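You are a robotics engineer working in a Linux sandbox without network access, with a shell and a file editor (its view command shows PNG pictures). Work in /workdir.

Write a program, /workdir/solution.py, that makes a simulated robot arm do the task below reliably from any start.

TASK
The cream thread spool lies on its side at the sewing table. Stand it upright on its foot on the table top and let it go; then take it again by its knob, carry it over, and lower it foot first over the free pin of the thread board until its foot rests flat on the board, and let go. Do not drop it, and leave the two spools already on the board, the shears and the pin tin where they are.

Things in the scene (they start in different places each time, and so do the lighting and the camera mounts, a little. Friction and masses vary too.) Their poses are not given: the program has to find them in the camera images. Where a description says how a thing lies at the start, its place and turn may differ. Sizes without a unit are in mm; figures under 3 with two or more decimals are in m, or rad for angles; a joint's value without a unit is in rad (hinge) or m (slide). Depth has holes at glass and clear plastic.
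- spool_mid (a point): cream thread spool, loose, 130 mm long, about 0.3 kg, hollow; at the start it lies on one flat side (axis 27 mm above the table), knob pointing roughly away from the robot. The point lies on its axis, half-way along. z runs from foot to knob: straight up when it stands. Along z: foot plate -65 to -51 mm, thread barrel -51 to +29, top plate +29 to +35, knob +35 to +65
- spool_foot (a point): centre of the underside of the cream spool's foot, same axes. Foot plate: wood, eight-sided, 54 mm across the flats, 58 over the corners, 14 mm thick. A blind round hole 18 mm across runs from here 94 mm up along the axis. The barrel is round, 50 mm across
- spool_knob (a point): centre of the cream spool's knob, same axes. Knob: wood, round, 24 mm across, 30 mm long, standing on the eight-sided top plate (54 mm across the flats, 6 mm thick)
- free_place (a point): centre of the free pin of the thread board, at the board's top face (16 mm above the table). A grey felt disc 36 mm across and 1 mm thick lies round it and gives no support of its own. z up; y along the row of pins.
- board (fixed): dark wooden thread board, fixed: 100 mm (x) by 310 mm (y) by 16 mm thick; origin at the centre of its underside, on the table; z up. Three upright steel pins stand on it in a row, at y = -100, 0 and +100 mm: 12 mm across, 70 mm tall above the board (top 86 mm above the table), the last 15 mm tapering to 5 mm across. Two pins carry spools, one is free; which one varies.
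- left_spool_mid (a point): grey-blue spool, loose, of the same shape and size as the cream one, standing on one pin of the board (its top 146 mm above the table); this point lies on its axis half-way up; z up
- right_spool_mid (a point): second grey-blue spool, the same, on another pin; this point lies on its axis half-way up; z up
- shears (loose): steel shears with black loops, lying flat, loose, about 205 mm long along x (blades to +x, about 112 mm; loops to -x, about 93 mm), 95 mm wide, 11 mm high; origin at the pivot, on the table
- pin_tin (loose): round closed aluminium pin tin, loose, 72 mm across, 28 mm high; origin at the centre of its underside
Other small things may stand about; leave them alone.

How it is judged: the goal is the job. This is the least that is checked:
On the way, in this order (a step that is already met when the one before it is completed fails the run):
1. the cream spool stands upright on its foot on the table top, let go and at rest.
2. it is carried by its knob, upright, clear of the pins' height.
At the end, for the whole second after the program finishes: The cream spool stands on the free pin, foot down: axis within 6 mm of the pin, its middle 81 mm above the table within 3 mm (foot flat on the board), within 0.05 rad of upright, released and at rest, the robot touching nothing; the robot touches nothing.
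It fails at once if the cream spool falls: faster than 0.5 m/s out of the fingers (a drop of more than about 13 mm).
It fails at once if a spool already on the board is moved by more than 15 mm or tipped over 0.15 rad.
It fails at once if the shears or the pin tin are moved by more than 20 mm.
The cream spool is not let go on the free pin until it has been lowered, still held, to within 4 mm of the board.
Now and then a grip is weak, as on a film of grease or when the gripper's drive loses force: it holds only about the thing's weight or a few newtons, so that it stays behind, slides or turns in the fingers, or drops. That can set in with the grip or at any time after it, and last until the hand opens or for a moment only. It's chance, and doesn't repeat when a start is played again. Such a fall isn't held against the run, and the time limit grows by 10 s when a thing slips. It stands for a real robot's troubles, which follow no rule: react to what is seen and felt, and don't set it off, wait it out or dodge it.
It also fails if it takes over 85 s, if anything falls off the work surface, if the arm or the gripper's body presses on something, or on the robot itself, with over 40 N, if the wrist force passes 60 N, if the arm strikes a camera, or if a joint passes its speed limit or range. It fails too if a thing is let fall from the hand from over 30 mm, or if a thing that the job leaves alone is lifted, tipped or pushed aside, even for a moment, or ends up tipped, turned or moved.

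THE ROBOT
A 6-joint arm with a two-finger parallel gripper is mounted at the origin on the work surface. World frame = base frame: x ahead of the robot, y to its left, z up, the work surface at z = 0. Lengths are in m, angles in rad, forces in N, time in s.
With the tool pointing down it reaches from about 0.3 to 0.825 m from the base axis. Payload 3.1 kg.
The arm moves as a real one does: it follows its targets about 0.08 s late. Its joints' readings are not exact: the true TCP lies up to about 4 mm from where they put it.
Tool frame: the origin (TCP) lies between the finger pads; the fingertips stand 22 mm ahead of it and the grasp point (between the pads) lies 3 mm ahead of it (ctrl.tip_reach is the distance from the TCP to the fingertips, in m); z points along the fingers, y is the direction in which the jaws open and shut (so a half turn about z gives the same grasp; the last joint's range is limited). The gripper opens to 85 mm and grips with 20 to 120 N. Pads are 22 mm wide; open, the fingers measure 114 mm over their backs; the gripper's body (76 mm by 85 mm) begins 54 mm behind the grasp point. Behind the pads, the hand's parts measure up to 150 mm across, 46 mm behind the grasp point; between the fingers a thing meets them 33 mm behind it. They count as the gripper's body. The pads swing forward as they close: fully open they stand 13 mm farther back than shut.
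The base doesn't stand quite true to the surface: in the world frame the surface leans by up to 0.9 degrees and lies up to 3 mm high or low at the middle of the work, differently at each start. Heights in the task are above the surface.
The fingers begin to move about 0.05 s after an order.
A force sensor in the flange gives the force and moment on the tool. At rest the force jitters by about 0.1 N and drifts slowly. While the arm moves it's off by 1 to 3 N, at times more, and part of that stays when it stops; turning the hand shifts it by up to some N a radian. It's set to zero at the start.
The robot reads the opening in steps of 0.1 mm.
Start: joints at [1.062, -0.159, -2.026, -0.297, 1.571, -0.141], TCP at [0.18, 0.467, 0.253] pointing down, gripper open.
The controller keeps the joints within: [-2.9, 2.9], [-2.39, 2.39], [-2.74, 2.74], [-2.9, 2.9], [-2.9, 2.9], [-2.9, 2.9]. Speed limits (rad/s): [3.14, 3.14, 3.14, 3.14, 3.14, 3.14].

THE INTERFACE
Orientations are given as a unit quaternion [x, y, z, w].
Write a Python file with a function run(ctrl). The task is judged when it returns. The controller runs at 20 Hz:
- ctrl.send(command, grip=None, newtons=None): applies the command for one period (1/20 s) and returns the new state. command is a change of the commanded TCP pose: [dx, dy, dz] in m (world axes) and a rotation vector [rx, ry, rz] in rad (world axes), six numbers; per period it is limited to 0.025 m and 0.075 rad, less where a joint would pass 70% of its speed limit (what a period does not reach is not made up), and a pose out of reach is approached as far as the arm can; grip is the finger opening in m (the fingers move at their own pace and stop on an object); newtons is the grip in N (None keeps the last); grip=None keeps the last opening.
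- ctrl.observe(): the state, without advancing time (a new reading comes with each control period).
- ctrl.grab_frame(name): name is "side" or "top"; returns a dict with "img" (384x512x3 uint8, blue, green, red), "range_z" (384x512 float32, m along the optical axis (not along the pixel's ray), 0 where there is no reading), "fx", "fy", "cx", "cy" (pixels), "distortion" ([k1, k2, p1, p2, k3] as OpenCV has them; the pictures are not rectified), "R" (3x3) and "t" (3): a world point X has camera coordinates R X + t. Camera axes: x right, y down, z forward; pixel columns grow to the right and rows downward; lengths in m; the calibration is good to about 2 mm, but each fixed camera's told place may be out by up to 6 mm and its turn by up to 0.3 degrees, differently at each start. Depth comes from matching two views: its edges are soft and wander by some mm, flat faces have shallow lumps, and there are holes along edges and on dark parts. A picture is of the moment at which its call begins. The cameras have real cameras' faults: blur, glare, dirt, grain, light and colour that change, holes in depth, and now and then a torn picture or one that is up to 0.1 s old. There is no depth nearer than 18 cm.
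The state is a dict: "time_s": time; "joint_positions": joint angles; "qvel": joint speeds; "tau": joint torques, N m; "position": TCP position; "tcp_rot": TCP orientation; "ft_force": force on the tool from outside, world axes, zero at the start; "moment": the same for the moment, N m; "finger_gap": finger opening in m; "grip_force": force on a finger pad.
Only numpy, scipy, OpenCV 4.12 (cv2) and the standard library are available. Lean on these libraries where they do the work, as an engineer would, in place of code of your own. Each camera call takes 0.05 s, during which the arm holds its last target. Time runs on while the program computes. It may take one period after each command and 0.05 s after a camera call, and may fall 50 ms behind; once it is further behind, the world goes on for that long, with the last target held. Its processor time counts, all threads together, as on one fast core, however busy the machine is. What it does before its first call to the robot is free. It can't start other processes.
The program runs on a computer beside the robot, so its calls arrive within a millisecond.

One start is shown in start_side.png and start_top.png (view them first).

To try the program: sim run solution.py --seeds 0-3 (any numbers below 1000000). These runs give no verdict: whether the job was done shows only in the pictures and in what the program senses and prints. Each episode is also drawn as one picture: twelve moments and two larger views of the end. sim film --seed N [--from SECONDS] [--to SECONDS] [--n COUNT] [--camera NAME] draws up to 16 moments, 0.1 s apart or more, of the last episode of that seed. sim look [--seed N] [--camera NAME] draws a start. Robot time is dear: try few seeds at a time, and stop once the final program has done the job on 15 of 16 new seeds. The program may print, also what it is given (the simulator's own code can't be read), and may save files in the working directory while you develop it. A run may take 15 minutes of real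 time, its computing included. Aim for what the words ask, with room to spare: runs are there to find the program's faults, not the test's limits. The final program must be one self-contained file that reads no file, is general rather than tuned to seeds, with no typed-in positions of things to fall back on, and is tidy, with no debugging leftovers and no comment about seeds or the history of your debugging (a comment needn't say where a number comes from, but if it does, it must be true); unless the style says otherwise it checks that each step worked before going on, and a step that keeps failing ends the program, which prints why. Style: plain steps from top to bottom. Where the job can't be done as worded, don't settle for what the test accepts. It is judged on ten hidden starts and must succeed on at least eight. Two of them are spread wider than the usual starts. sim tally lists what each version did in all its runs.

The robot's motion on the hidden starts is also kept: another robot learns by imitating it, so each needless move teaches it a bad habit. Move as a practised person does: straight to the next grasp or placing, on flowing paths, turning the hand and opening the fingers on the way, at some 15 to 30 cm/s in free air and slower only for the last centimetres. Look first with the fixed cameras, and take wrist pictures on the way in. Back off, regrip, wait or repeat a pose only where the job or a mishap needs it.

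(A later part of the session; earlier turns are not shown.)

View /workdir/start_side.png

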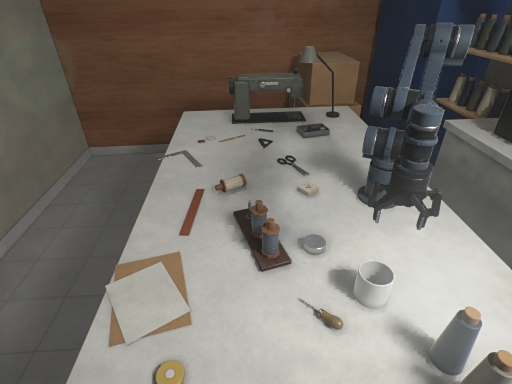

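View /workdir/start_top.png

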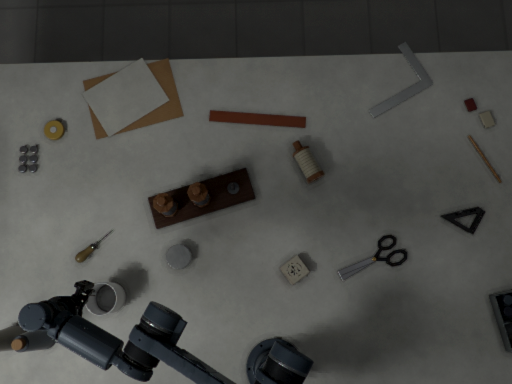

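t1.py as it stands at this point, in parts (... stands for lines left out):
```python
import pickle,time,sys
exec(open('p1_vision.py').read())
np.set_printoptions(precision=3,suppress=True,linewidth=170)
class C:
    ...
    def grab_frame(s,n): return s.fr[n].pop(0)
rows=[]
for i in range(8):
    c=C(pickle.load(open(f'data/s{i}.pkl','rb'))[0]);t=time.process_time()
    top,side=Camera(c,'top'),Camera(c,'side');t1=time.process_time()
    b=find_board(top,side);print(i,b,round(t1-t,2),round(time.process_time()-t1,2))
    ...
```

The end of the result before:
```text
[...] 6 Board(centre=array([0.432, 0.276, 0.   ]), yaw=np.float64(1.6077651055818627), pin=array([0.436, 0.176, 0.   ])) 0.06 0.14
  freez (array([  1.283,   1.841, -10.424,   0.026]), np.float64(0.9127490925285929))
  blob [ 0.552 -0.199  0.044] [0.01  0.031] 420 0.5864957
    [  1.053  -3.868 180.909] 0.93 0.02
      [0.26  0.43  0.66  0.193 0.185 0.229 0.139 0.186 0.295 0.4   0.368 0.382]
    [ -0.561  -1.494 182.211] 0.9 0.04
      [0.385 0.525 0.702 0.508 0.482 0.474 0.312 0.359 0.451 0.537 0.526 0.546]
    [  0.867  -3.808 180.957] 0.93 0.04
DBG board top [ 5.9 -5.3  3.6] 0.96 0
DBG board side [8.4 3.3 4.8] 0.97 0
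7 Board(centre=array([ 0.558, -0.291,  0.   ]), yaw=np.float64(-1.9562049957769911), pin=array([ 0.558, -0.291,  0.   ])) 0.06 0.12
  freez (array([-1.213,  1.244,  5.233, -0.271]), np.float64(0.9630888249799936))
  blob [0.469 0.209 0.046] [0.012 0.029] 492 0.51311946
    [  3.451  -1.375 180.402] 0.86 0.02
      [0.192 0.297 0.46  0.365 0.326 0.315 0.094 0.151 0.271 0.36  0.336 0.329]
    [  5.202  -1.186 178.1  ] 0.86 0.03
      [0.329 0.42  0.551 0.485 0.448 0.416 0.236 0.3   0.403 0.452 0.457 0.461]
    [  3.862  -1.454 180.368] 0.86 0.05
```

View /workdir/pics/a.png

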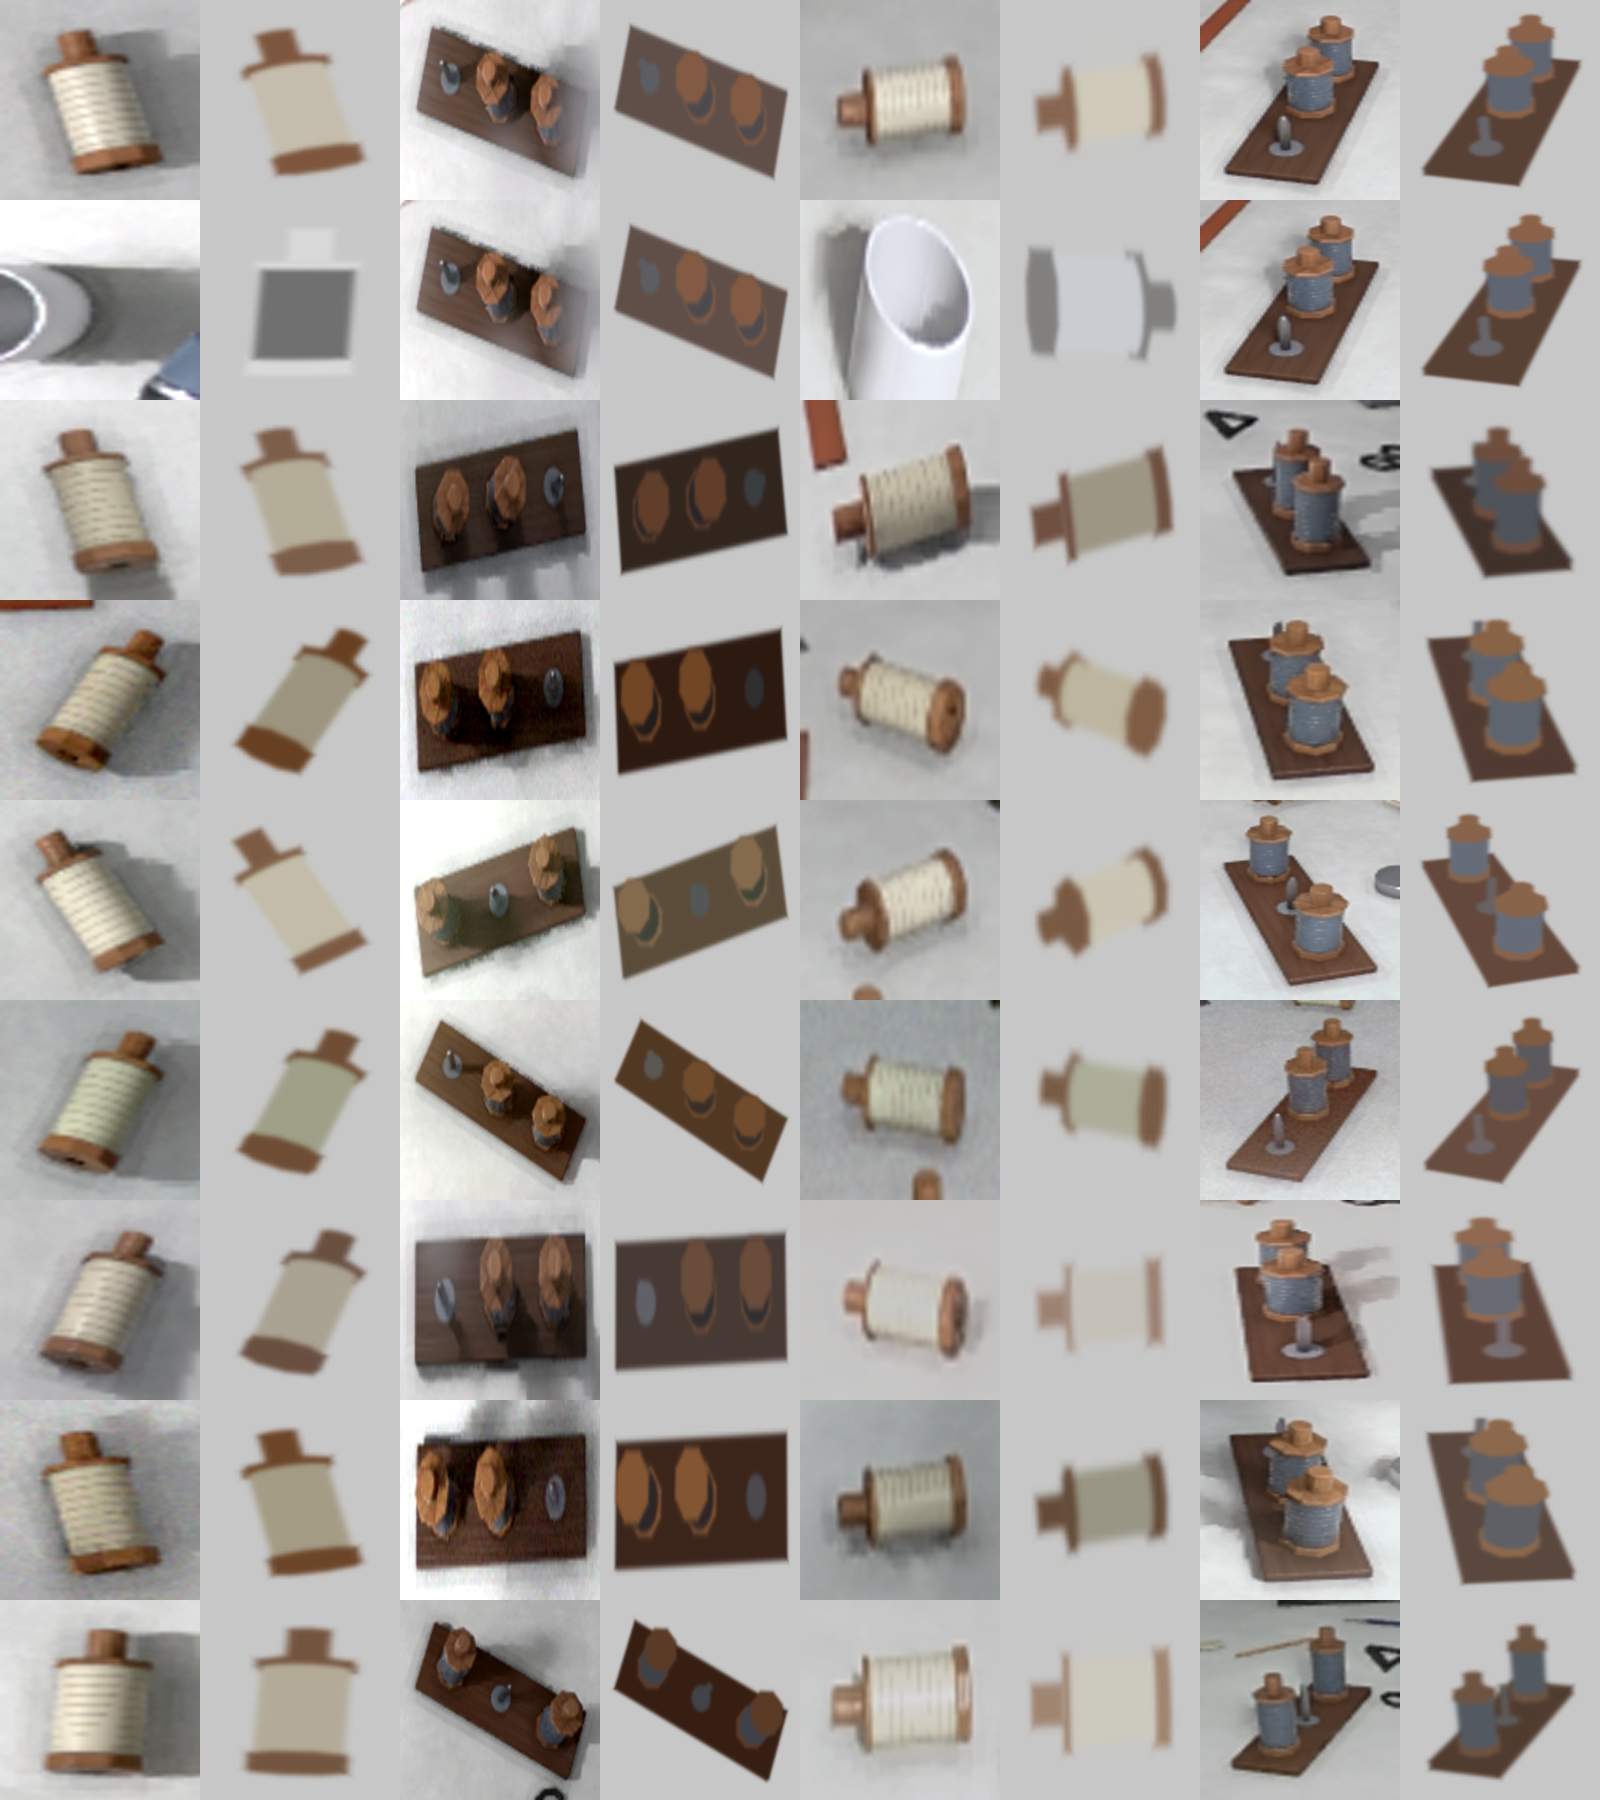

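```bash
cd /workdir; python3 - <<'E'
s=open('p1_vision.py').read()
head=s[:s.index('# ---------------------------------------------------------------- seeing')]
head=head.replace('''[[0.25, 0.42, 0.75], [0.80, 0.95, 1.00], [0.50, 0.45, 0.40],
                    [0.16, 0.20, 0.30], [0.55, 0.55, 0.55]]''','''[[0.29, 0.42, 0.63], [0.78, 0.90, 0.92], [0.42, 0.39, 0.37],
                    [0.20, 0.25, 0.36], [0.47, 0.46, 0.46]]''')
open('p0.py','w').write(head)
E
cat > p1.py <<'E'
# ---------------------------------------------------------------- seeing

class Camera:
    """A fixed camera, its latest picture, and its pose in the table frame."""

    def __init__(self, ctrl, name):
        self.ctrl, self.name = ctrl, name
        frame = self.shoot()
        self.K = np.array([[frame["fx"], 0, frame["cx"]], [0, frame["fy"], frame["cy"]], [0, 0, 1]])
        self.distortion = np.array(frame["distortion"], float)
        self.R = np.array(frame["R"], float)
        self.eye = -self.R.T @ frame["t"]
        rows, cols = self.depth.shape
        pixels = np.dstack(np.meshgrid(np.arange(cols), np.arange(rows))).astype(np.float32)
        flat = cv2.undistortPoints(pixels.reshape(-1, 1, 2), self.K, self.distortion)
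        self.rays = np.dstack([flat.reshape(rows, cols, 2), np.ones((rows, cols), np.float32)])
        self.backdrop = np.ones((rows, cols, 3), np.float32)
        self.level()

    def shoot(self, count=3):
        """Take the median of three pictures, or a single one."""
        frames = [self.ctrl.grab_frame(self.name) for _ in range(count)]

        def median(key):
            a, b, c = (frames[i % count][key] for i in range(3))
            return np.maximum(np.minimum(a, b), np.minimum(np.maximum(a, b), c))

        self.image, self.depth = median("img"), median("range_z")
        return frames[0]

    def level(self):
        """Fit the table plane: its height corrects the depth's scale, its lean the frame."""
        points = (self.cloud() - MID_REACH)[::3, ::3]
        near = np.hypot(points[..., 0], 0.6 * points[..., 1]) < 0.32
        plane = np.zeros(3)
        for tolerance in (0.03, 0.012, 0.008, 0.007):
            self.on_table = near & (abs(points @ [-plane[0], -plane[1], 1] - plane[2]) < tolerance)
            x, y, z = points[self.on_table].T
            plane = np.linalg.lstsq(np.c_[x, y, np.ones_like(x)], z, rcond=None)[0]
        self.rays *= self.eye[2] / (self.eye[2] - plane[2])
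        self.table_normal = unit(np.array([-plane[0], -plane[1], 1]))
        self.carry(MID_REACH, MID_REACH, turn_between(self.table_normal, UP))

    def carry(self, old, new, turn):
        """Correct the pose so that what was seen at `old` is seen at `new`, turned."""
        self.eye = turn.apply(self.eye - old) + new
        self.R = self.R @ turn.as_matrix().T

    def cloud(self):
        depth = np.where(self.depth > 0, self.depth, np.nan)
        return cv2.transform(self.rays * depth[..., None], np.c_[self.R.T, self.eye])

    def colours(self):
        """The picture in shares of the table's colour, which takes the lighting out."""
        table = np.median(self.image[::3, ::3][self.on_table], axis=0)
        return self.image / np.maximum(table, 1).astype(np.float32)

    def project(self, points):
        local = (np.atleast_2d(points) - self.eye) @ self.R.T
        return cv2.projectPoints(local, np.zeros(3), np.zeros(3), self.K, self.distortion)[0][:, 0]

    def outline(self, spool):
        """A mask that amply covers the spool."""
        corners = np.vstack([part for part, _ in spool_shape(spool, self.eye)])
        mask = np.zeros(self.depth.shape, np.uint8)
        cv2.fillConvexPoly(mask, cv2.convexHull(np.int32(self.project(corners))), 1)
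        return cv2.dilate(mask, np.ones((9, 9)))

    def keep_backdrop(self, spool):
        """Remember how the scene looks without the cream spool."""
        picture = np.uint8(np.clip(self.colours() * 160, 0, 255))
        self.backdrop = np.float32(cv2.inpaint(picture, self.outline(spool), 3, cv2.INPAINT_NS)) / 160


def appearance(colours):
    """Two hue channels, which shadows leave alone, and a weak brightness channel."""
    mix = np.array([[-1, 0, 1], [0, -1, 1], [0.12, 0.12, 0.12]], np.float32)
    return cv2.transform(np.log(colours + 0.08), mix)


class Patch:
    """The part of a picture round a shape, to be compared with drawings of that shape."""

    def __init__(self, camera, corners, hand_in_view):
        self.camera = camera
        pixels = camera.project(corners)
        size = np.array(camera.depth.shape[::-1])
        self.origin = np.clip(pixels.min(0).astype(int) - 8, 0, size - 2)
        end = np.clip(pixels.max(0).astype(int) + 9, self.origin + 2, size)
        window = np.s_[self.origin[1]:end[1], self.origin[0]:end[0]]
        self.colours, self.backdrop = camera.colours()[window], camera.backdrop[window]
        self.seen = appearance(self.colours)
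        self.plain = [np.full_like(self.colours, colour) for colour in PALETTE] + [self.backdrop]
        self.paints = self.plain

        nearest = ((corners - camera.eye) @ camera.R[2]).min()
        depth = camera.depth[window]
        hidden = cv2.dilate(np.uint8((depth > 0) & (depth < nearest - 0.025)), np.ones((3, 3))) > 0
        if hand_in_view:
            hidden |= (self.colours[..., 2] < 0.4) & (self.seen[..., 0] < 0.2)
        self.visible = cv2.erode(np.float32(~hidden), np.ones((3, 3)))[..., None]

    def draw(self, parts, paints):
        """Paint the parts over the last of the paints, with edges as soft as the camera's."""
        canvas = paints[-1].copy()
        for corners, colour in parts:
            hull = cv2.convexHull(np.float32(self.camera.project(corners) - self.origin))[:, 0]
            x0, y0 = np.clip(hull.min(0).astype(int) - 3, 0, canvas.shape[1::-1])
            x1, y1 = np.clip(hull.max(0).astype(int) + 5, 0, canvas.shape[1::-1])
            edges = np.roll(hull, -1, axis=0) - hull
            ex, ey = (edges.T / (np.hypot(*edges.T) + 1e-9))[..., None, None]
            hx, hy = hull.T[..., None, None]
            xs, ys = np.arange(x0, x1, dtype=np.float32), np.arange(y0, y1, dtype=np.float32)
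            outside = (ey * (xs - hx) - ex * (ys[:, None] - hy)).max(0)
            area = canvas[y0:y1, x0:x1]
            area += expit(-outside / 0.45)[..., None] * (paints[colour][y0:y1, x0:x1] - area)
        return canvas

    def learn_colours(self, parts):
        """Tint each paint like the nearby pixels that it covers: glare and shade are local."""
        count = len(self.plain)
        labels = [np.broadcast_to(row, self.seen.shape[:2] + (count,)) for row in np.eye(count)]
        weights = np.float32(self.draw(parts, labels) ** 8 * self.visible)
        self.paints = []
        for i, paint in enumerate(self.plain):
            seen, drawn = weights[..., [i]] * self.colours, weights[..., [i]] * paint
            overall = (seen.sum((0, 1)) + 1) / (drawn.sum((0, 1)) + 1)
            seen, drawn = (cv2.GaussianBlur(image, (0, 0), 5) for image in (seen, drawn))
            self.paints.append(paint * (seen + 0.02 * overall) / (drawn + 0.02))

    def mismatch(self, parts, blur):
        error = (appearance(self.draw(parts, self.paints)) - self.seen) * self.visible
        if blur:
            error = cv2.GaussianBlur(error, (0, 0), blur)[::blur, ::blur]
        return error.ravel().astype(float)

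    def contrasts(self, parts):
        """How the plain drawing and the picture stand out from the backdrop, round the shape."""
        backdrop = appearance(self.backdrop)
        drawn = appearance(self.draw(parts, self.plain)) - backdrop
        near = cv2.dilate(np.uint8(abs(drawn).sum(2) > 0.1), np.ones((3, 3))) * self.visible[..., 0] > 0
        return np.array([drawn[near].ravel(), (self.seen - backdrop)[near].ravel()])


def fit_shape(cameras, shape, guesses, moved, freedoms, hand_in_view=False):
    """Fit shape(pose, eye) to the pictures, starting from the best of the guessed poses.

    moved(pose, x) shifts a pose by about 1 mm for each unit of its `freedoms` parameters.
    Returns the pose and its correlation with the pictures.
    """
    patches = [Patch(c, np.vstack([part for g in guesses for part, _ in shape(g, c.eye)]), hand_in_view)
               for c in cameras]

    def mismatch(pose, blur):
        return np.concatenate([p.mismatch(shape(pose, p.camera.eye), blur) for p in patches])

    def residual(x, blur):
        return np.r_[mismatch(moved(start, x), blur), 0.015 * x]

    def jacobian(x, blur):
        return approx_fprime(x, residual, 0.1, blur).reshape(-1, freedoms)

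    start = min(guesses, key=lambda guess: np.sum(mismatch(guess, 2) ** 2))
    x = np.zeros(freedoms)
    for blur, steps in ((2, 6), (0, 3), (0, 3)):
        if not blur:
            for p in patches:
                p.learn_colours(shape(moved(start, x), p.camera.eye))
        x = least_squares(residual, x, jacobian, x_scale=10, xtol=0.02, max_nfev=steps, args=(blur,)).x
    pose = moved(start, x)
    drawn, seen = np.hstack([p.contrasts(shape(pose, p.camera.eye)) for p in patches])
    return pose, drawn @ seen / (np.linalg.norm(drawn) * np.linalg.norm(seen) + 0.5)


def fit_spool(cameras, guesses, shifts, turns=(), hand_in_view=True):
    """Fit the cream spool, which may shift along and turn about the given axes."""
    shifts, turns = np.reshape(shifts, (-1, 3)), np.reshape(turns, (-1, 3))

    def moved(spool, x):
        axis = Rotation.from_rotvec(x[len(shifts):] @ turns, degrees=True).apply(spool.axis)
        shift = x[:len(shifts)] @ shifts / 1000
        return Spool(spool.foot + shift + SPOOL_LENGTH / 2 * (spool.axis - axis), axis)

    return fit_shape(cameras, spool_shape, guesses, moved, len(shifts) + len(turns), hand_in_view)


def arm_mask(cloud):
    """The arm and its soft rim in the top picture: it is taller than anything in the job."""
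    return cv2.dilate(np.uint8(cloud[..., 2] > 0.2), np.ones((11, 11))) > 0


def blobs(cloud, low, high):
    """Point sets of the connected regions that rise above `low` but not above `high`."""
    mask = cv2.medianBlur(np.uint8((cloud[..., 2] > low) & ~arm_mask(cloud)), 3)
    count, labels, stats, _ = cv2.connectedComponentsWithStats(mask)
    for i in range(1, count):
        if 80 < stats[i, cv2.CC_STAT_AREA] < 2500:
            points = cloud[labels == i]
            points = points[np.isfinite(points[:, 2])].astype(float)
            if np.percentile(points[:, 2], 95) < high:
                yield points


def find_board(top, side):
    """Locate the board in both cameras and make the two agree on where it is."""
    tops = [at_height(np.median(p, axis=0), 0) for p in blobs(top.cloud(), 0.095, 0.165)]

    def moved(board, x):
        return Board(board.centre + at_height(x, 0) / 1000, board.yaw + x[2] / 150, board.free)

    fits = []
    for a, b in combinations(tops, 2):
        span, yaw = np.linalg.norm(b - a), bearing(b - a)
        if abs(span - 2 * PIN_PITCH) < 0.025:
            fits.append(fit_shape([top], board_shape, [Board((a + b) / 2, yaw, 0)], moved, 3))
        elif abs(span - PIN_PITCH) < 0.025:
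            fits.append(fit_shape([top], board_shape, [Board(a, yaw, -1), Board(b, yaw, 1)], moved, 3))
    from_top = best_fit(fits, "the thread board is not to be seen from above")
    from_side = best_fit([fit_shape([side], board_shape, [from_top], moved, 3)],
                         "the thread board is not to be seen from the side")
    board = Board((from_top.centre + from_side.centre) / 2, (from_top.yaw + from_side.yaw) / 2,
                  from_top.free)
    for camera, seen in ((top, from_top), (side, from_side)):
        camera.carry(seen.centre, board.centre, Rotation.from_euler("z", (board.yaw - seen.yaw) / 2))
    return board


def find_spool(top, side, board):
    """Search the table and the board for the cream spool, lying or standing."""
    cloud = top.cloud()
    for i in {-1, 0, 1} - {board.free}:
        cloud[top.outline(Spool(pin_base(board, i), UP)) > 0] = np.nan
    fits = []
    for points in blobs(cloud, 0.034, 0.165):
        peak = np.percentile(points[:, 2], 90)
        if peak > 0.09:
            middle = np.median(points[points[:, 2] > 0.085], axis=0)
            guess = Spool(at_height(middle, floor_height(board, middle)), UP)
            fits.append(fit_spool([top, side], [guess], LEVEL, hand_in_view=False))
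            continue
        middle = points.mean(0)
        spread, directions = np.linalg.eigh(np.cov(points[:, :2].T))
        if 0.007 ** 2 < spread[0] < 0.02 ** 2 < spread[1] < 0.045 ** 2:
            along = at_height(directions[:, 1], 0)
            guesses = [lying_spool(board, middle - 0.055 * axis, axis) for axis in (along, -along)]
            fits.append(fit_spool([top, side], guesses, LEVEL, [UP], hand_in_view=False))
    return best_fit(fits, "the cream spool is not to be seen")


def best_fit(fits, complaint):
    pose, match = max(fits, key=lambda fit: fit[1], default=(None, 0))
    if match < GOOD_MATCH:
        raise Setback(complaint)
    return pose


class Clutter:
    """All that the top camera sees on the table, other than the cream spool."""

    def __init__(self, top, spool, board):
        cloud = top.cloud()
        unseen, own = arm_mask(cloud), top.outline(spool) > 0
        height = cv2.medianBlur(np.nan_to_num(cloud[..., 2]), 5)
        raised = (height > 0.012) & (abs(cloud[..., 2] - height) < 0.004) & ~unseen & ~own
        tops = cloud[raised][::2]
        tops = np.vstack([tops[np.hypot(tops[:, 0], tops[:, 1]) > 0.15],
                          at_height(pin_base(board), PIN_TOP)])
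        self.solid = cKDTree(np.vstack([tops * [1, 1, share] for share in (1, 0.75, 0.5, 0.25)]))

        looks = cv2.blur(appearance(top.colours()), (3, 3))
        odd = (abs(looks[..., 0]) > 0.25) | (looks[..., 2] < -0.25) | (abs(height) > 0.01)
        rays = top.rays[::2, ::2][((odd | unseen) & ~own)[::2, ::2]] @ top.R
        self.covered = cKDTree(top.eye - rays * top.eye[2] / rays[:, 2:])

    def room(self, centres, radii):
        """Least distance from each set of balls to the table or to a thing on it."""
        distance = self.solid.query(centres, distance_upper_bound=0.09)[0]
        return (np.minimum(distance, centres[..., 2]) - radii).min(axis=-1)

    def bare(self, places):
        """Whether the table top is free round each place, even of flat things."""
        return self.covered.query(places)[0] > 0.05


E
cat > p2.py <<'E'
# ---------------------------------------------------------------- the arm

START_JOINTS = np.array([1.062, -0.159, -2.026, -0.297, 1.571, -0.141])
# Link lengths, fitted to the arm's own joint and TCP readings.
SHOULDER, SIDESTEP, UPPER_ARM, FOREARM, WRIST, HAND = 0.2342, 0.0703, 0.338, 0.3563, 0.2076, 0.2105
# Inside the joints' ranges, and away from a straight elbow and a folded wrist.
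JOINT_LOW = np.array([-2.7, -2.2, -2.6, -2.35, 0.45, -2.8])
JOINT_HIGH = np.array([2.7, 2.2, -0.4, 2.35, 2.69, 2.8])
PERIOD, GRIP_NEWTONS = 0.05, 60
SPEED, TURN_RATE, JOINT_RATE, TOUCH_SPEED = 0.28, 1.0, 1.6, 0.015


def hand_rotation(pose):
    return Rotation.from_euler("ZXY", pose[..., 3:]) * Rotation.from_euler("x", np.pi)


def shifted(pose, shift):
    return pose + np.r_[shift, 0, 0, 0]


def upright_pose(point, yaw):
    return np.r_[point, yaw, 0, 0]


def arm_posture(poses):
    """Joint angles for each hand pose, and the centres and radii of balls that cover the arm."""
    tcp = poses[:, :3]
    x, y, z = hand_rotation(poses).as_matrix().transpose(2, 0, 1)
    head = tcp - HAND * z
    q1 = bearing(head) - np.arcsin(np.minimum(SIDESTEP / np.hypot(head[:, 0], head[:, 1]), 1))
    out, left = heading(q1), heading(q1 + np.pi / 2)
    pitch = np.arctan2(-z[:, 2], (z * out).sum(1))
    link = np.sin(pitch)[:, None] * out + np.cos(pitch)[:, None] * UP
    wrist = head - WRIST * link
    reach, rise = (wrist * out).sum(1), wrist[:, 2] - SHOULDER
    cosine = (reach ** 2 + rise ** 2 - UPPER_ARM ** 2 - FOREARM ** 2) / (2 * UPPER_ARM * FOREARM)
    bend = np.arccos(np.clip(cosine, -1, 1))
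    q2 = np.arctan2(reach, rise) - np.arctan2(FOREARM * np.sin(bend), UPPER_ARM + FOREARM * np.cos(bend))
    q5 = np.arccos(np.clip(-(z * left).sum(1), -1, 1))
    q6 = np.arctan2(-(link * y).sum(1), (link * x).sum(1))
    elbow = SHOULDER * UP + UPPER_ARM * (np.sin(q2)[:, None] * out + np.cos(q2)[:, None] * UP)
    balls = [(tcp - 0.043 * z + s * y, 0.027) for s in (-0.05, 0.05)]
    balls += [(tcp - s * z, 0.045) for s in (0.09, 0.14, 0.19, 0.24)]
    balls += [(wrist + s * link, 0.036) for s in (0.05, 0.1, 0.15)]
    balls += [(wrist - s * left, 0.048) for s in (0.0, 0.035, 0.07, 0.105)]
    balls += [(wrist + s * (elbow - wrist) - 0.06 * left, 0.04) for s in (0.2, 0.4, 0.6)]
    return (np.c_[q1, q2, -bend, pitch - q2 - bend, q5, q6],
            np.stack([centre for centre, _ in balls], axis=1), np.array([r for _, r in balls]))


def feasible(poses, clutter):
    """Whether the arm can take each pose with room to spare."""
    joints, centres, radii = arm_posture(poses)
    good = ((joints > JOINT_LOW) & (joints < JOINT_HIGH)).all(axis=1)
    good[good] = clutter.room(centres[good], radii) > 0.022
    return good


def curve(*poses):
    """A smooth path from the first pose to the last that rounds off the ones between."""
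    degree = min(2, len(poses) - 1)
    knots = np.r_[[0] * degree, np.linspace(0, 1, len(poses) - degree + 1), [1] * degree]
    return BSpline(knots, np.array(poses), degree)(np.linspace(0, 1, 80))


class Arm:
    """Moves the hand in the table frame and watches the grip and the wrist force."""

    def __init__(self, ctrl, table_normal):
        self.ctrl, self.state = ctrl, ctrl.observe()
        self.to_base = turn_between(UP, table_normal)
        self.holding = False
        self.camera_error = np.zeros(3)  # where the arm finds a thing, less where it is seen

        # Commands count from the start posture, not from the reading, which sags below it.
        q1, q2, q3, _, _, q6 = START_JOINTS
        self.target = ((UPPER_ARM * np.sin(q2) + FOREARM * np.sin(q2 - q3) + WRIST) * heading(q1)
                       + SIDESTEP * heading(q1 + np.pi / 2)
                       + (SHOULDER + UPPER_ARM * np.cos(q2) + FOREARM * np.cos(q2 - q3) - HAND) * UP)
        self.pose = upright_pose(self.from_base(self.target), q1 - q6)
        self.target_rotation = hand_rotation(self.pose)
        self.usual_force = self.state["ft_force"]

    def from_base(self, point):
        return self.to_base.inv().apply(point - MID_REACH) + MID_REACH

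    def position(self):
        return self.from_base(self.state["position"])

    def gap(self):
        return self.state["finger_gap"]

    def wrench(self):
        return np.r_[self.state["ft_force"], self.state["moment"]]

    def step(self, pose, opening=None):
        target = self.to_base.apply(pose[:3] - MID_REACH) + MID_REACH
        rotation = self.to_base * hand_rotation(pose)
        command = np.r_[target - self.target, (rotation * self.target_rotation.inv()).as_rotvec()]
        self.state = self.ctrl.send(command, opening, GRIP_NEWTONS)
        self.pose, self.target, self.target_rotation = pose, target, rotation
        self.usual_force = 0.9 * self.usual_force + 0.1 * self.state["ft_force"]
        if self.holding and self.gap() < KNOB_WIDTH / 2:
            self.holding = False
            raise Setback("the spool slipped out of the fingers")

    def settle(self, periods=3):
        """Let the arm catch up with its target."""
        for _ in range(periods):
            self.step(self.pose)

    def follow(self, path, opening=None):
        """Run along the path as fast as the speeds allow, easing in and out."""
        joints = np.unwrap(arm_posture(path)[0], axis=0)
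        change = np.diff(path, axis=0)
        needed = np.max([np.linalg.norm(change[:, :3], axis=1) / SPEED,
                         np.linalg.norm(change[:, 3:], axis=1) / TURN_RATE,
                         abs(np.diff(joints, axis=0)).max(axis=1) / JOINT_RATE], axis=0)
        clock = np.r_[0, np.cumsum(needed)]
        ease = min(0.5, 0.1 + np.sqrt(clock[-1]) / 2)
        times = np.arange(PERIOD / 2, clock[-1] + ease, PERIOD)
        progress = np.cumsum(np.minimum(1, np.minimum(times / 0.7, times[::-1] / 1.3) / ease))
        for t in progress / progress[-1] * clock[-1]:
            self.step(np.array([np.interp(t, clock, column) for column in path.T]), opening)
            if np.linalg.norm(self.state["ft_force"] - self.usual_force) > 18:
                self.step(np.r_[self.position(), self.pose[3:]])
                raise Setback("the hand met something on its way")

    def lower(self, distance, speed=lambda gone: TOUCH_SPEED, yielding=False):
        """Go down until the spool is borne; returns how far that was, or None if it never was.

        A yielding hand gives way to a push on the side of the spool.
        """
        start, rest = self.pose[2], self.wrench()
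        while start - self.pose[2] < distance:
            load = self.wrench() - rest
            if load[2] > 5:
                self.step(shifted(self.pose, 0.7 * (self.position()[2] - self.pose[2]) * UP))
                return start - self.position()[2]
            if load[2] < 2:
                rest[2] += 0.15 * load[2]
            push = np.array([-load[4], load[3], 0])
            give = np.clip(0.001 * (push - np.clip(push, -0.12, 0.12)), -0.0005, 0.0005) * yielding
            self.step(shifted(self.pose, give - speed(start - self.pose[2]) * PERIOD * UP))
        return None

    def grip(self, width):
        """Close the fingers on a part of the given width."""
        for _ in range(30):
            before = self.gap()
            self.step(self.pose, 0.0)
            if self.gap() < width + 0.008 and before - self.gap() < 0.0003:
                break
        if abs(self.gap() - width) > 0.006:
            raise Setback(f"the fingers closed to {self.gap() * 1000:.0f} mm, not {width * 1000:.0f}")
        self.holding = True

    def release(self, opening):
        self.holding = False
        for _ in range(30):
            self.step(self.pose, opening)
            if self.gap() > opening - 0.004:
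                return
        raise Stuck("the fingers do not open")


# ---------------------------------------------------------------- planning

def grasp_yaws(arm, yaw):
    """The hand's two equivalent turns, the nearer first, each with the sign it gives a tilt."""
    half_turns = sorted(range(-3, 4), key=lambda n: abs(yaw + n * np.pi - arm.pose[3]))[:2]
    return [(yaw + n * np.pi, 1 - 2 * (n % 2)) for n in half_turns]


def plan_reach(arm, goal, clutter):
    """The lowest clear arc that comes down on the goal from above, or None."""
    start = arm.pose
    for rise in (0.0, 0.04, 0.08, 0.12, 0.18):
        midway = shifted((start + goal) / 2, (0.05 + rise) * UP)
        above = shifted(goal, (0.09 + rise / 2) * UP)
        above[5] *= 0.8
        path = curve(start, midway, above, shifted(goal, 0.03 * UP), goal)
        jaws = hand_rotation(path).apply([0, 0.045, 0])
        fingers = np.stack([path[:, :3] + side * jaws for side in (-1, 0, 1)], axis=1)
        way = np.minimum(*(np.linalg.norm(path[:, :3] - end[:3], axis=1) for end in (start, goal)))
        if feasible(path, clutter).all() and (clutter.room(fingers, 0.015) > np.minimum(way / 4, 0.04)).all():
            return path
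    return None


def plan_turn(grasp, sign, spool, board, clutter, eye):
    """The shortest clear way to swing the held spool upright over bare table, or None.

    The wrist dips as the hand tilts outward, so the hand may have to swing sideways too.
    Places that `eye` cannot see are a last resort.
    """
    steps = np.arange(-0.24, 0.241, 0.03)
    places = np.array([(x, y, 0) for x, y in product(steps, steps)]) + at_height(grasp, 0)
    places = places[clutter.bare(places)]
    sight = places[:, None] + np.linspace(0.05, 0.3, 16)[:, None] * (eye - places[:, None])
    cost = (np.linalg.norm(places - at_height(grasp, 0), axis=1)
            + 0.7 * np.linalg.norm(places - pin_base(board), axis=1)
            + 0.3 * (clutter.room(sight, 0.025) < 0))
    swings = np.radians(np.arange(-90, 91, 15))
    order = np.argsort((cost[:, None] + 0.15 * abs(swings)).ravel())
    ends = np.array([[x, y, PLATE_MID + HOVER, grasp[3] + swing, 0, grasp[5] - sign * np.pi / 2]
                     for x, y, _ in places for swing in swings]).reshape(-1, 6)[order[:1200]]
    in_hand = hand_rotation(grasp).inv().apply(
        [spool.foot + s * spool.axis - grasp[:3] for s in (0.012, 0.05, PLATE_MID)])
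    for batch in np.array_split(ends, range(150, len(ends), 150)) if len(ends) else []:
        for end in batch[feasible(batch - [0, 0, HOVER, 0, 0, 0], clutter)][:6]:
            midway = (grasp + end) / 2
            midway[2] = end[2]
            path = curve(grasp, shifted(grasp, 0.03 * UP), midway, end)
            carried = path[:, None, :3] + in_hand @ hand_rotation(path).inv().as_matrix()
            aloft = path[:, 2] > grasp[2] + 0.025
            if feasible(path, clutter).all() and clutter.room(carried[aloft], 0.035).min() > 0:
                return path
    return None


def plan_standing_up(arm, spool, board, clutter, eye):
    """Paths to the lying spool's top plate and from there to upright.

    The hand starts tilted toward the knob so as to share the quarter turn about evenly.
    """
    plate = spool.foot + PLATE_MID * spool.axis + 0.002 * UP
    for (yaw, sign), tilt in product(grasp_yaws(arm, bearing(spool.axis)), (47, 42, 37, 32, 26, 20, 55)):
        grasp = np.r_[plate, yaw, 0, sign * np.radians(tilt)]
        reach = plan_reach(arm, grasp, clutter) if feasible(grasp[None], clutter)[0] else None
        turn = None if reach is None else plan_turn(grasp, sign, spool, board, clutter, eye)
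        if turn is not None:
            return reach, turn
    raise Stuck("there is no clear way to stand the spool up from where it lies")


def plan_carry(start, foot, goal, clutter):
    """The lowest arch, clear of the pins' height, that takes the spool's foot to the goal."""
    hold = start[:3] - foot
    for height in (0.14, 0.165, 0.19, 0.22):
        feet = [foot, at_height(foot, height - 0.04), at_height(foot, height),
                at_height((foot + goal) / 2, height), at_height(goal, height), goal]
        for corners in (feet[:1] + feet[2:], feet):
            path = curve(*(np.r_[point + hold, start[3:]] for point in corners))
            way = np.minimum(*(np.linalg.norm((path[:, :3] - hold - end)[:, :2], axis=1)
                               for end in (foot, goal)))
            carried = path[way > 0.02, None, :3] - hold + np.outer([0.005, 0.05], UP)
            if (clutter.room(carried, 0.042) > 0).all() and feasible(path[way > 0.02], clutter).all():
                return path
    raise Stuck("there is no clear way to carry the spool")


# ---------------------------------------------------------------- the job

def stand_up(arm, cameras, spool, board, clutter):
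    """Take the lying spool by its top plate, stand it on the table and let go."""
    reach, turn = plan_standing_up(arm, spool, board, clutter, cameras.side.eye)
    arm.follow(reach, opening=0.082)
    arm.grip(2 * FLAT_RADIUS)
    arm.follow(turn)
    arm.settle()

    # See how it hangs: it may have turned or slid in the fingers.
    swing = hand_rotation(turn[-1]) * hand_rotation(turn[0]).inv()
    plate = arm.position() + swing.apply(spool.foot + PLATE_MID * spool.axis - turn[0, :3])
    jaw = hand_rotation(arm.pose).apply([0, 1, 0])
    held_at = PLATE_MID if arm.gap() > 0.04 else SPOOL_LENGTH - 0.01
    axes = Rotation.from_rotvec(np.outer(np.radians(range(-90, 91, 15)), jaw)).apply(UP)
    held = check_spool(cameras, [Spool(plate - held_at * axis, axis) for axis in axes],
                       np.eye(3), LEVEL, "the spool is not to be seen in the hand", pictures=1)
    seen_plate = held.foot + held_at * held.axis

    # Right it on the way down, and feel for the table.
    hover = arm.position()
    rotation = turn_between(held.axis, UP) * hand_rotation(arm.pose) * Rotation.from_euler("x", np.pi)
    righted = np.r_[arm.pose[:4], rotation.as_euler("ZXY")[1:]]
    low = shifted(righted, (held_at + 0.006 - seen_plate[2]) * UP)
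    arm.follow(curve(arm.pose, righted, low))
    if arm.lower(0.025) is None:
        raise Setback("the spool's foot did not meet the table")
    seen_plate[2] = held_at + hover[2] - arm.position()[2]
    arm.release(0.078)

    # The cameras' error displaced the grasp, and the swing turned that displacement, except
    # along the jaws, which centre the spool. That reveals the error, unless the spool slipped.
    centring = np.eye(3) - np.outer(jaw, jaw)
    error = np.linalg.solve(np.eye(3) - centring @ swing.as_matrix(), plate - seen_plate)
    slipped = lean(held) > 0.15 or held_at != PLATE_MID or np.linalg.norm(centring @ error) > 0.012
    arm.camera_error = jaw * (jaw @ (plate - seen_plate)) if slipped else error

    return check_spool(cameras, [Spool(at_height(seen_plate, 0), UP)], LEVEL, [],
                       "the spool did not stay standing")


def take_by_knob(arm, spool, clutter):
    """Grip the standing spool's knob from above, the fingertips just over the top plate."""
    knob = spool.foot + arm.camera_error + (PLATE_TOP + 0.006 + arm.ctrl.tip_reach) * UP
    grasp = upright_pose(knob, arm.pose[3])
    if np.linalg.norm((knob - arm.pose[:3])[:2]) < 0.025:
        midway = (arm.pose + grasp) / 2
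        midway[2] = max(midway[2], knob[2] + 0.02)
        path, opening = curve(arm.pose, midway, grasp), None
    else:
        path, opening = plan_reach(arm, grasp, clutter), 0.06
    if path is None:
        raise Stuck("there is no clear way to the spool's knob")
    arm.follow(path, opening)
    arm.grip(KNOB_WIDTH)


def carry_to_pin(arm, cameras, spool, board, clutter):
    """Carry the spool to just over the free pin; returns how it hangs there."""
    goal = at_height(pin_base(board), PIN_TOP + HOVER)
    arm.follow(plan_carry(arm.pose, spool.foot, goal, clutter))
    arm.settle()

    # The arm hides it from above; from the side it shows its height and its place across the view.
    across = unit(np.cross(UP, goal - cameras.side.eye))
    jaw = hand_rotation(arm.pose).apply([0, 1, 0])
    return check_spool([cameras.side], [Spool(goal - slid * UP, UP) for slid in (0, 0.008, 0.016)],
                       [across, UP], [jaw], "the spool is not to be seen over the pin")


def lower_on_pin(arm, cameras, held, board):
    """Lower the spool over the pin until the board bears it, trying close by if the pin is in the way."""
    pin = pin_base(board)
    hold = arm.pose[:3] - held.foot
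    view = bearing(pin - cameras.side.eye)
    entry = PIN_TOP + 0.006

    def speed(gone):
        heights = [BOARD_TOP + 0.005, BOARD_TOP + 0.02, PIN_TOP - 0.025, PIN_TOP - 0.006]
        return np.interp(entry - gone, heights, [TOUCH_SPEED, 0.08, 0.08, 0.022])

    tries = [np.zeros(3)] + [0.008 * heading(view + np.radians(a)) for a in (0, 180, 120, 60, -60, -120)]
    for aside in tries:
        over = np.r_[at_height(pin + aside, entry) + hold, arm.pose[3:]]
        corner = np.r_[at_height(over, max(over[2], arm.pose[2])), over[3:]]
        arm.follow(curve(arm.pose, corner, over))
        gone = arm.lower(entry - BOARD_TOP + 0.02, speed, yielding=True)
        if gone is None:
            raise Setback("the spool's foot did not meet the board")
        if entry - gone < BOARD_TOP + 0.025:
            return
        arm.follow(curve(arm.pose, np.r_[at_height(arm.pose, over[2]), over[3:]]))
    raise Setback("the spool does not go over the pin")


def let_go(arm, cameras, board):
    """Open, lift the hand clear and see that the spool is seated."""
    arm.release(0.05)
    arm.follow(curve(arm.pose, shifted(arm.pose, 0.06 * UP)))
    spool = check_spool([cameras.side], [Spool(pin_base(board), UP)], [UP], [],
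                        "the spool is not to be seen on the pin")
    if not seated(spool, board):
        raise Setback("the spool does not rest on the board")


def check_spool(cameras, guesses, shifts, turns, complaint, pictures=3):
    """Look for the spool where it ought to be; a poor picture is taken once more."""
    fits = []
    for count in (pictures, 3):
        for camera in cameras:
            camera.shoot(count)
        fits.append(fit_spool(cameras, guesses, shifts, turns))
        if fits[-1][1] >= GOOD_MATCH:
            break
    return best_fit(fits, complaint)


def seated(spool, board):
    return lean(spool) < 0.05 and np.linalg.norm(spool.foot - pin_base(board)) < 0.008


def recover(arm, cameras, spool, board, clutter):
    """After a setback, put down what is still held and find the spool again."""
    if arm.holding:
        if lean(spool) < 0.05:
            foot = arm.pose[:3] - arm.camera_error - (PLATE_TOP + 0.006 + arm.ctrl.tip_reach) * UP
            arm.follow(plan_carry(arm.pose, foot, spool.foot + HOVER * UP, clutter))
        arm.lower(arm.pose[2] - FLAT_RADIUS)
    arm.release(0.078)
    if lean(spool) < 0.05 and np.linalg.norm((spool.foot - arm.pose[:3])[:2]) < 0.06:
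        with suppress(Setback):
            return check_spool(cameras, [spool], LEVEL, [], "the spool has left its place")

    # Lift the hand and swing it out of both cameras' way.
    raised = np.r_[at_height(arm.pose, 0.25), arm.pose[3], 0, arm.pose[5] / 2]
    aside = upright_pose(0.52 * heading(bearing(raised[:3]) - 0.55) + 0.26 * UP, raised[3] - 0.55)
    arm.follow(curve(arm.pose, (arm.pose + raised) / 2, raised, aside))
    for camera in cameras:
        camera.shoot()
    return find_spool(*cameras, board)


def survey(ctrl):
    """The first look: the cameras, the board and the cream spool."""
    for _ in range(3):
        try:
            cameras = Cameras(Camera(ctrl, "top"), Camera(ctrl, "side"))
            board = find_board(*cameras)
            spool = find_spool(*cameras, board)
        except Setback as setback:
            print(f"Looking again: {setback}.")
            continue
        for camera in cameras:
            camera.keep_backdrop(spool)
        return cameras, board, spool
    raise Stuck("the board and the spool were not found")


def do_job(ctrl):
    cameras, board, spool = survey(ctrl)
    arm = Arm(ctrl, unit(cameras.top.table_normal + cameras.side.table_normal))
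    clutter = Clutter(cameras.top, spool, board)
    for attempt in range(ATTEMPTS):
        try:
            if attempt:
                spool = recover(arm, cameras, spool, board, clutter)
                if seated(spool, board):
                    return
            if lean(spool) > 0.05:
                spool = stand_up(arm, cameras, spool, board, clutter)
            take_by_knob(arm, spool, clutter)
            held = carry_to_pin(arm, cameras, spool, board, clutter)
            lower_on_pin(arm, cameras, held, board)
            let_go(arm, cameras, board)
            return
        except Setback as setback:
            print(f"Setback at {arm.state['time_s']:.1f} s: {setback}.")
    raise Stuck(f"{ATTEMPTS} attempts failed")


def run(ctrl):
    try:
        do_job(ctrl)
        print("The cream spool stands on the free pin.")
    except Stuck as reason:
        print(f"Giving up: {reason}.")
E
python3 - <<'E'
h=open('p0.py').read()
h=h.replace('from itertools','from contextlib import suppress\nfrom itertools').replace('import least_squares','import approx_fprime, least_squares')
h=h.replace('MID_REACH = np.array([0.56, 0.0, 0.0])','''LEVEL = np.eye(3)[:2]
MID_REACH = np.array([0.56, 0.0, 0.0])  # half-way through the arm's reach
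ATTEMPTS = 5
GOOD_MATCH = 0.7  # least correlation of a fitted shape with the pictures
HOVER = 0.024  # the foot's height over the table or the pin while the hold is checked''')
h=h.replace('Board = namedtuple("Board", "centre yaw pin")','Board = namedtuple("Board", "centre yaw free")  # the pins -1, 0 and 1 run along yaw; one is free\nCameras = namedtuple("Cameras", "top side")')
h=h.replace('''    return np.array([np.cos(yaw), np.sin(yaw), 0.0])
''','''    return np.stack([np.cos(yaw), np.sin(yaw), np.zeros_like(yaw)], axis=-1)


def bearing(v):
    return np.arctan2(v[..., 1], v[..., 0])
''')
h=h[:h.index('def board_shape')]+'''def board_shape(board, eye):
    """The board with its free pin and its two spools, likewise."""
    parts = [(Rotation.from_euler("z", board.yaw).apply(SLAB) + board.centre, DARK)]
    for i in sorted((-1, 0, 1), key=lambda i: -np.linalg.norm(pin_base(board, i) - eye)):
        place = pin_base(board, i)
        if i == board.free:
            parts += [(FELT + place, GREY), (PIN + place, GREY)]
        else:
            parts += spool_shape(Spool(place, UP), eye, BLUE)
    return parts


def pin_base(board, index=None):
    """Where a pin, by default the free one, meets the board."""
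    index = board.free if index is None else index
    return board.centre + index * PIN_PITCH * heading(board.yaw) + BOARD_TOP * UP


def floor_height(board, point):
    local = Rotation.from_euler("z", -board.yaw).apply(point - board.centre)
    return BOARD_TOP if (abs(local[:2]) < SLAB[-1, :2]).all() else 0.0


def lying_spool(board, foot, direction):
    """A spool on its side, each of its plates resting on the table or on the board."""
    foot, plate = (at_height(p, floor_height(board, p) + FLAT_RADIUS)
                   for p in (foot, foot + PLATE_MID * direction))
    return Spool(foot, unit(plate - foot))


'''
h=h.replace('prism(0.018, BOARD_TOP, BOARD_TOP + 0.001, 16)','prism(0.018, 0.0, 0.001, 16)').replace('prism(0.006, BOARD_TOP, PIN_TOP - 0.005, 8)','prism(0.006, 0.0, 0.065, 8)')
open('solution.py','w').write(h+open('p1.py').read()+open('p2.py').read())
E
rm p0.py p1.py p2.py p1_vision.py
cat > t1.py <<'E'
import pickle,time,sys
import solution as S
from solution import *
np.set_printoptions(precision=4,suppress=True,linewidth=170)
class C:
    def __init__(s,d): s.fr={k:list(v) for k,v in d[0].items()};s.s=d[1]
    def grab_frame(s,n): return s.fr[n].pop(0)
    def observe(s): return s.s
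f0=S.fit_shape
def f(c,*a,**k):
    t=time.process_time();r=f0(c,*a,**k);print('   ',[x.name for x in c],*r[0],round(r[1],2),round(time.process_time()-t,2));return r
S.fit_shape=f
if __name__=='__main__':
  for i in range(8):
    c=C(pickle.load(open(f'data/s{i}.pkl','rb')));t=time.process_time();print(i)
    cams,b,sp=survey(c);arm=Arm(c,UP);cl=Clutter(cams.top,sp,b);t1=time.process_time()
    r,tu=plan_standing_up(arm,sp,b,cl,cams.side.eye);print('  plan',r[-1],tu[-1],r[:,2].max(),t1-t,time.process_time()-t1)
    print('  carry',plan_carry(upright_pose(at_height(tu[-1],.128),tu[-1,3]),at_height(tu[-1],0),at_height(pin_base(b),.11),cl)[:,2].max()-.128)
    for cam in cams: fit_spool([cam],[sp],LEVEL,[UP],False)
  print(arm_posture(arm.pose[None])[0],arm.target)
E
export OMP_NUM_THREADS=1 OPENBLAS_NUM_THREADS=1; python3 t1.py
```

```text
0
    ['top'] [0.592  0.2825 0.    ] -1.827942527418388 -1 0.91 0.19
    ['side'] [0.5839 0.2831 0.    ] -1.8191413060723614 -1 0.98 0.13
    ['top', 'side'] [ 0.5074 -0.2249  0.027 ] [0.981  0.1941 0.    ] 0.94 0.1
    ['top', 'side'] [0.2612 0.4334 0.027 ] [-0.9977  0.0673  0.    ] 0.12 0.12
    ['top', 'side'] [0.0879 0.6471 0.    ] [0. 0. 1.] -0.06 0.11
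  plan [ 0.6026 -0.2061  0.029   0.1953  0.      0.8203] [ 0.6026 -0.2061  0.121   0.1953  0.     -0.7505] 0.2534356284758049 0.767490097 0.020289658000000044
  carry 0.19000000000000006
    ['top'] [ 0.5073 -0.2249  0.027 ] [0.9814 0.1919 0.    ] 0.96 0.05
    ['side'] [ 0.5081 -0.221   0.027 ] [0.9784 0.2065 0.    ] 0.95 0.05
1
    ['top'] [ 0.3604 -0.1964  0.    ] 1.6697891869399417 -1 0.96 0.16
    ['side'] [ 0.3648 -0.2038  0.    ] 1.6594198781436054 -1 0.97 0.1
    ['top', 'side'] [0.5507 0.2287 0.027 ] [0.9739 0.2268 0.    ] 0.92 0.09
    ['top', 'side'] [0.1416 0.4922 0.027 ] [ 0.7934 -0.6087  0.    ] 0.13 0.12
  plan [0.6452 0.2507 0.029  0.2288 0.     0.6458] [ 0.6452  0.2507  0.121  -0.2948  0.     -0.925 ] 0.2534356284758049 0.6037662909999999 0.012844705000000012
  carry 0.14
    ['top'] [0.552  0.2285 0.027 ] [0.9741 0.2261 0.    ] 0.95 0.05
    ['side'] [0.5491 0.2318 0.027 ] [0.9786 0.2059 0.    ] 0.9 0.04
2
    ['top'] [0.4847 0.2014 0.    ] 1.6955721384250009 -1 0.94 0.16
    ['side'] [0.486  0.2103 0.    ] 1.6915596241929387 -1 0.98 0.11
    ['top', 'side'] [ 0.5811 -0.158   0.027 ] [ 0.8729 -0.4878  0.    ] 0.93 0.11
    ['top', 'side'] [0.162  0.4953 0.027 ] [ 0.8197 -0.5728  0.    ] 0.05 0.11
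  plan [ 0.6658 -0.2054  0.029  -0.5096  0.      0.6458] [ 0.6658 -0.1154  0.121  -0.7714  0.     -0.925 ] 0.2534356284758049 0.5700377800000003 0.01706391599999968
  carry 0.14
    ['top'] [ 0.5811 -0.1581  0.027 ] [ 0.8731 -0.4876  0.    ] 0.94 0.05
    ['side'] [ 0.5819 -0.1523  0.027 ] [ 0.8674 -0.4976  0.    ] 0.97 0.05
3
    ['top'] [0.491  0.3076 0.    ] 1.8162057589305947 0 0.94 0.15
    ['side'] [0.4904 0.3106 0.    ] 1.8140078389028922 0 0.98 0.13
    ['top', 'side'] [ 0.418  -0.1287  0.027 ] [0.8651 0.5016 0.    ] 0.94 0.11
    ['top', 'side'] [0.2483 0.4331 0.027 ] [-0.9969  0.0785  0.    ] 0.07 0.12
    ['top', 'side'] [0.0953 0.6508 0.    ] [0. 0. 1.] -0.18 0.11
  plan [ 0.5019 -0.08    0.029   0.5254  0.      0.8203] [ 0.5019 -0.08    0.121   0.5254  0.     -0.7505] 0.2534356284758049 0.7130089109999997 0.024918329000000128
  carry 0.19000000000000006
    ['top'] [ 0.4184 -0.1288  0.027 ] [0.8647 0.5023 0.    ] 0.94 0.05
    ['side'] [ 0.4169 -0.1298  0.027 ] [0.8672 0.4979 0.    ] 0.97 0.06
4
    ['top'] [0.5682 0.1153 0.    ] -1.973574212763731 -1 0.94 0.18
    ['side'] [0.5734 0.1187 0.    ] -1.9633344226163685 -1 0.97 0.15
    ['top', 'side'] [ 0.4815 -0.287   0.027 ] [ 0.942  -0.3356  0.    ] 0.92 0.08
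    ['top', 'side'] [0.1525 0.4608 0.027 ] [ 0.9987 -0.0509  0.    ] 0.08 0.12
  plan [ 0.5729 -0.3195  0.029  -0.3422  0.      0.8203] [ 0.5729 -0.3195  0.121  -0.3422  0.     -0.7505] 0.2534356284758049 0.6297172600000005 0.016075385999999803
  carry 0.19000000000000006
    ['top'] [ 0.4814 -0.2871  0.027 ] [ 0.9421 -0.3353  0.    ] 0.94 0.05
    ['side'] [ 0.483  -0.2834  0.027 ] [ 0.9406 -0.3397  0.    ] 0.95 0.05
5
    ['top'] [0.491  0.1602 0.    ] -1.5613041439548456 -1 0.93 0.17
    ['side'] [0.4935 0.1629 0.    ] -1.555424161579099 -1 0.98 0.12
    ['top', 'side'] [ 0.5086 -0.2854  0.027 ] [ 0.9257 -0.3782  0.    ] 0.9 0.11
    ['top', 'side'] [0.2489 0.4133 0.027 ] [-0.8902  0.4556  0.    ] 0.13 0.13
  plan [ 0.5984 -0.3221  0.029  -0.3879  0.      0.733 ] [ 0.5984 -0.3221  0.121  -0.3879  0.     -0.8378] 0.2534356284758049 0.6337024219999998 0.021892548999999484
  carry 0.19000000000000006
    ['top'] [ 0.5085 -0.2856  0.027 ] [ 0.926  -0.3775  0.    ] 0.92 0.06
    ['side'] [ 0.5094 -0.281   0.027 ] [ 0.921  -0.3897  0.    ] 0.94 0.05
6
    ['top'] [0.4315 0.2727 0.    ] 1.6085541255891282 -1 0.95 0.14
    ['side'] [0.4326 0.2755 0.    ] 1.6048323335218773 -1 0.97 0.13
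    ['top', 'side'] [ 0.4989 -0.2184  0.027 ] [0.9838 0.1793 0.    ] 0.94 0.1
    ['top', 'side'] [0.265  0.4762 0.027 ] [-0.9164 -0.4001  0.    ] 0.19 0.13
  plan [ 0.5943 -0.201   0.029   0.1803  0.      0.8203] [ 0.5943 -0.201   0.121   0.1803  0.     -0.7505] 0.2534356284758049 0.6021847719999993 0.017048456000000378
  carry 0.14
    ['top'] [ 0.4989 -0.2182  0.027 ] [0.984  0.1782 0.    ] 0.96 0.05
    ['side'] [ 0.4986 -0.2205  0.027 ] [0.9799 0.1997 0.    ] 0.93 0.05
7
    ['top'] [ 0.5562 -0.2947  0.    ] -1.9595477772520509 0 0.97 0.17
    ['side'] [ 0.5591 -0.2956  0.    ] -1.9526610634692216 0 0.97 0.12
    ['top', 'side'] [0.4174 0.204  0.027 ] [ 1.     -0.0095  0.    ] 0.89 0.11
  plan [ 0.5144  0.2031  0.029  -0.0095  0.      0.8203] [ 0.5144  0.2031  0.121  -0.0095  0.     -0.7505] 0.2534356284758049 0.4939107310000006 0.016271925999999937
  carry 0.1650000000000001
    ['top'] [0.4172 0.2042 0.027 ] [ 0.9999 -0.0127  0.    ] 0.92 0.05
    ['side'] [0.4185 0.2043 0.027 ] [0.9999 0.0105 0.    ] 0.93 0.05
[[ 1.062  -0.159  -2.026  -0.2962  1.5708 -0.141 ]] [0.1797 0.4664 0.2534]
```

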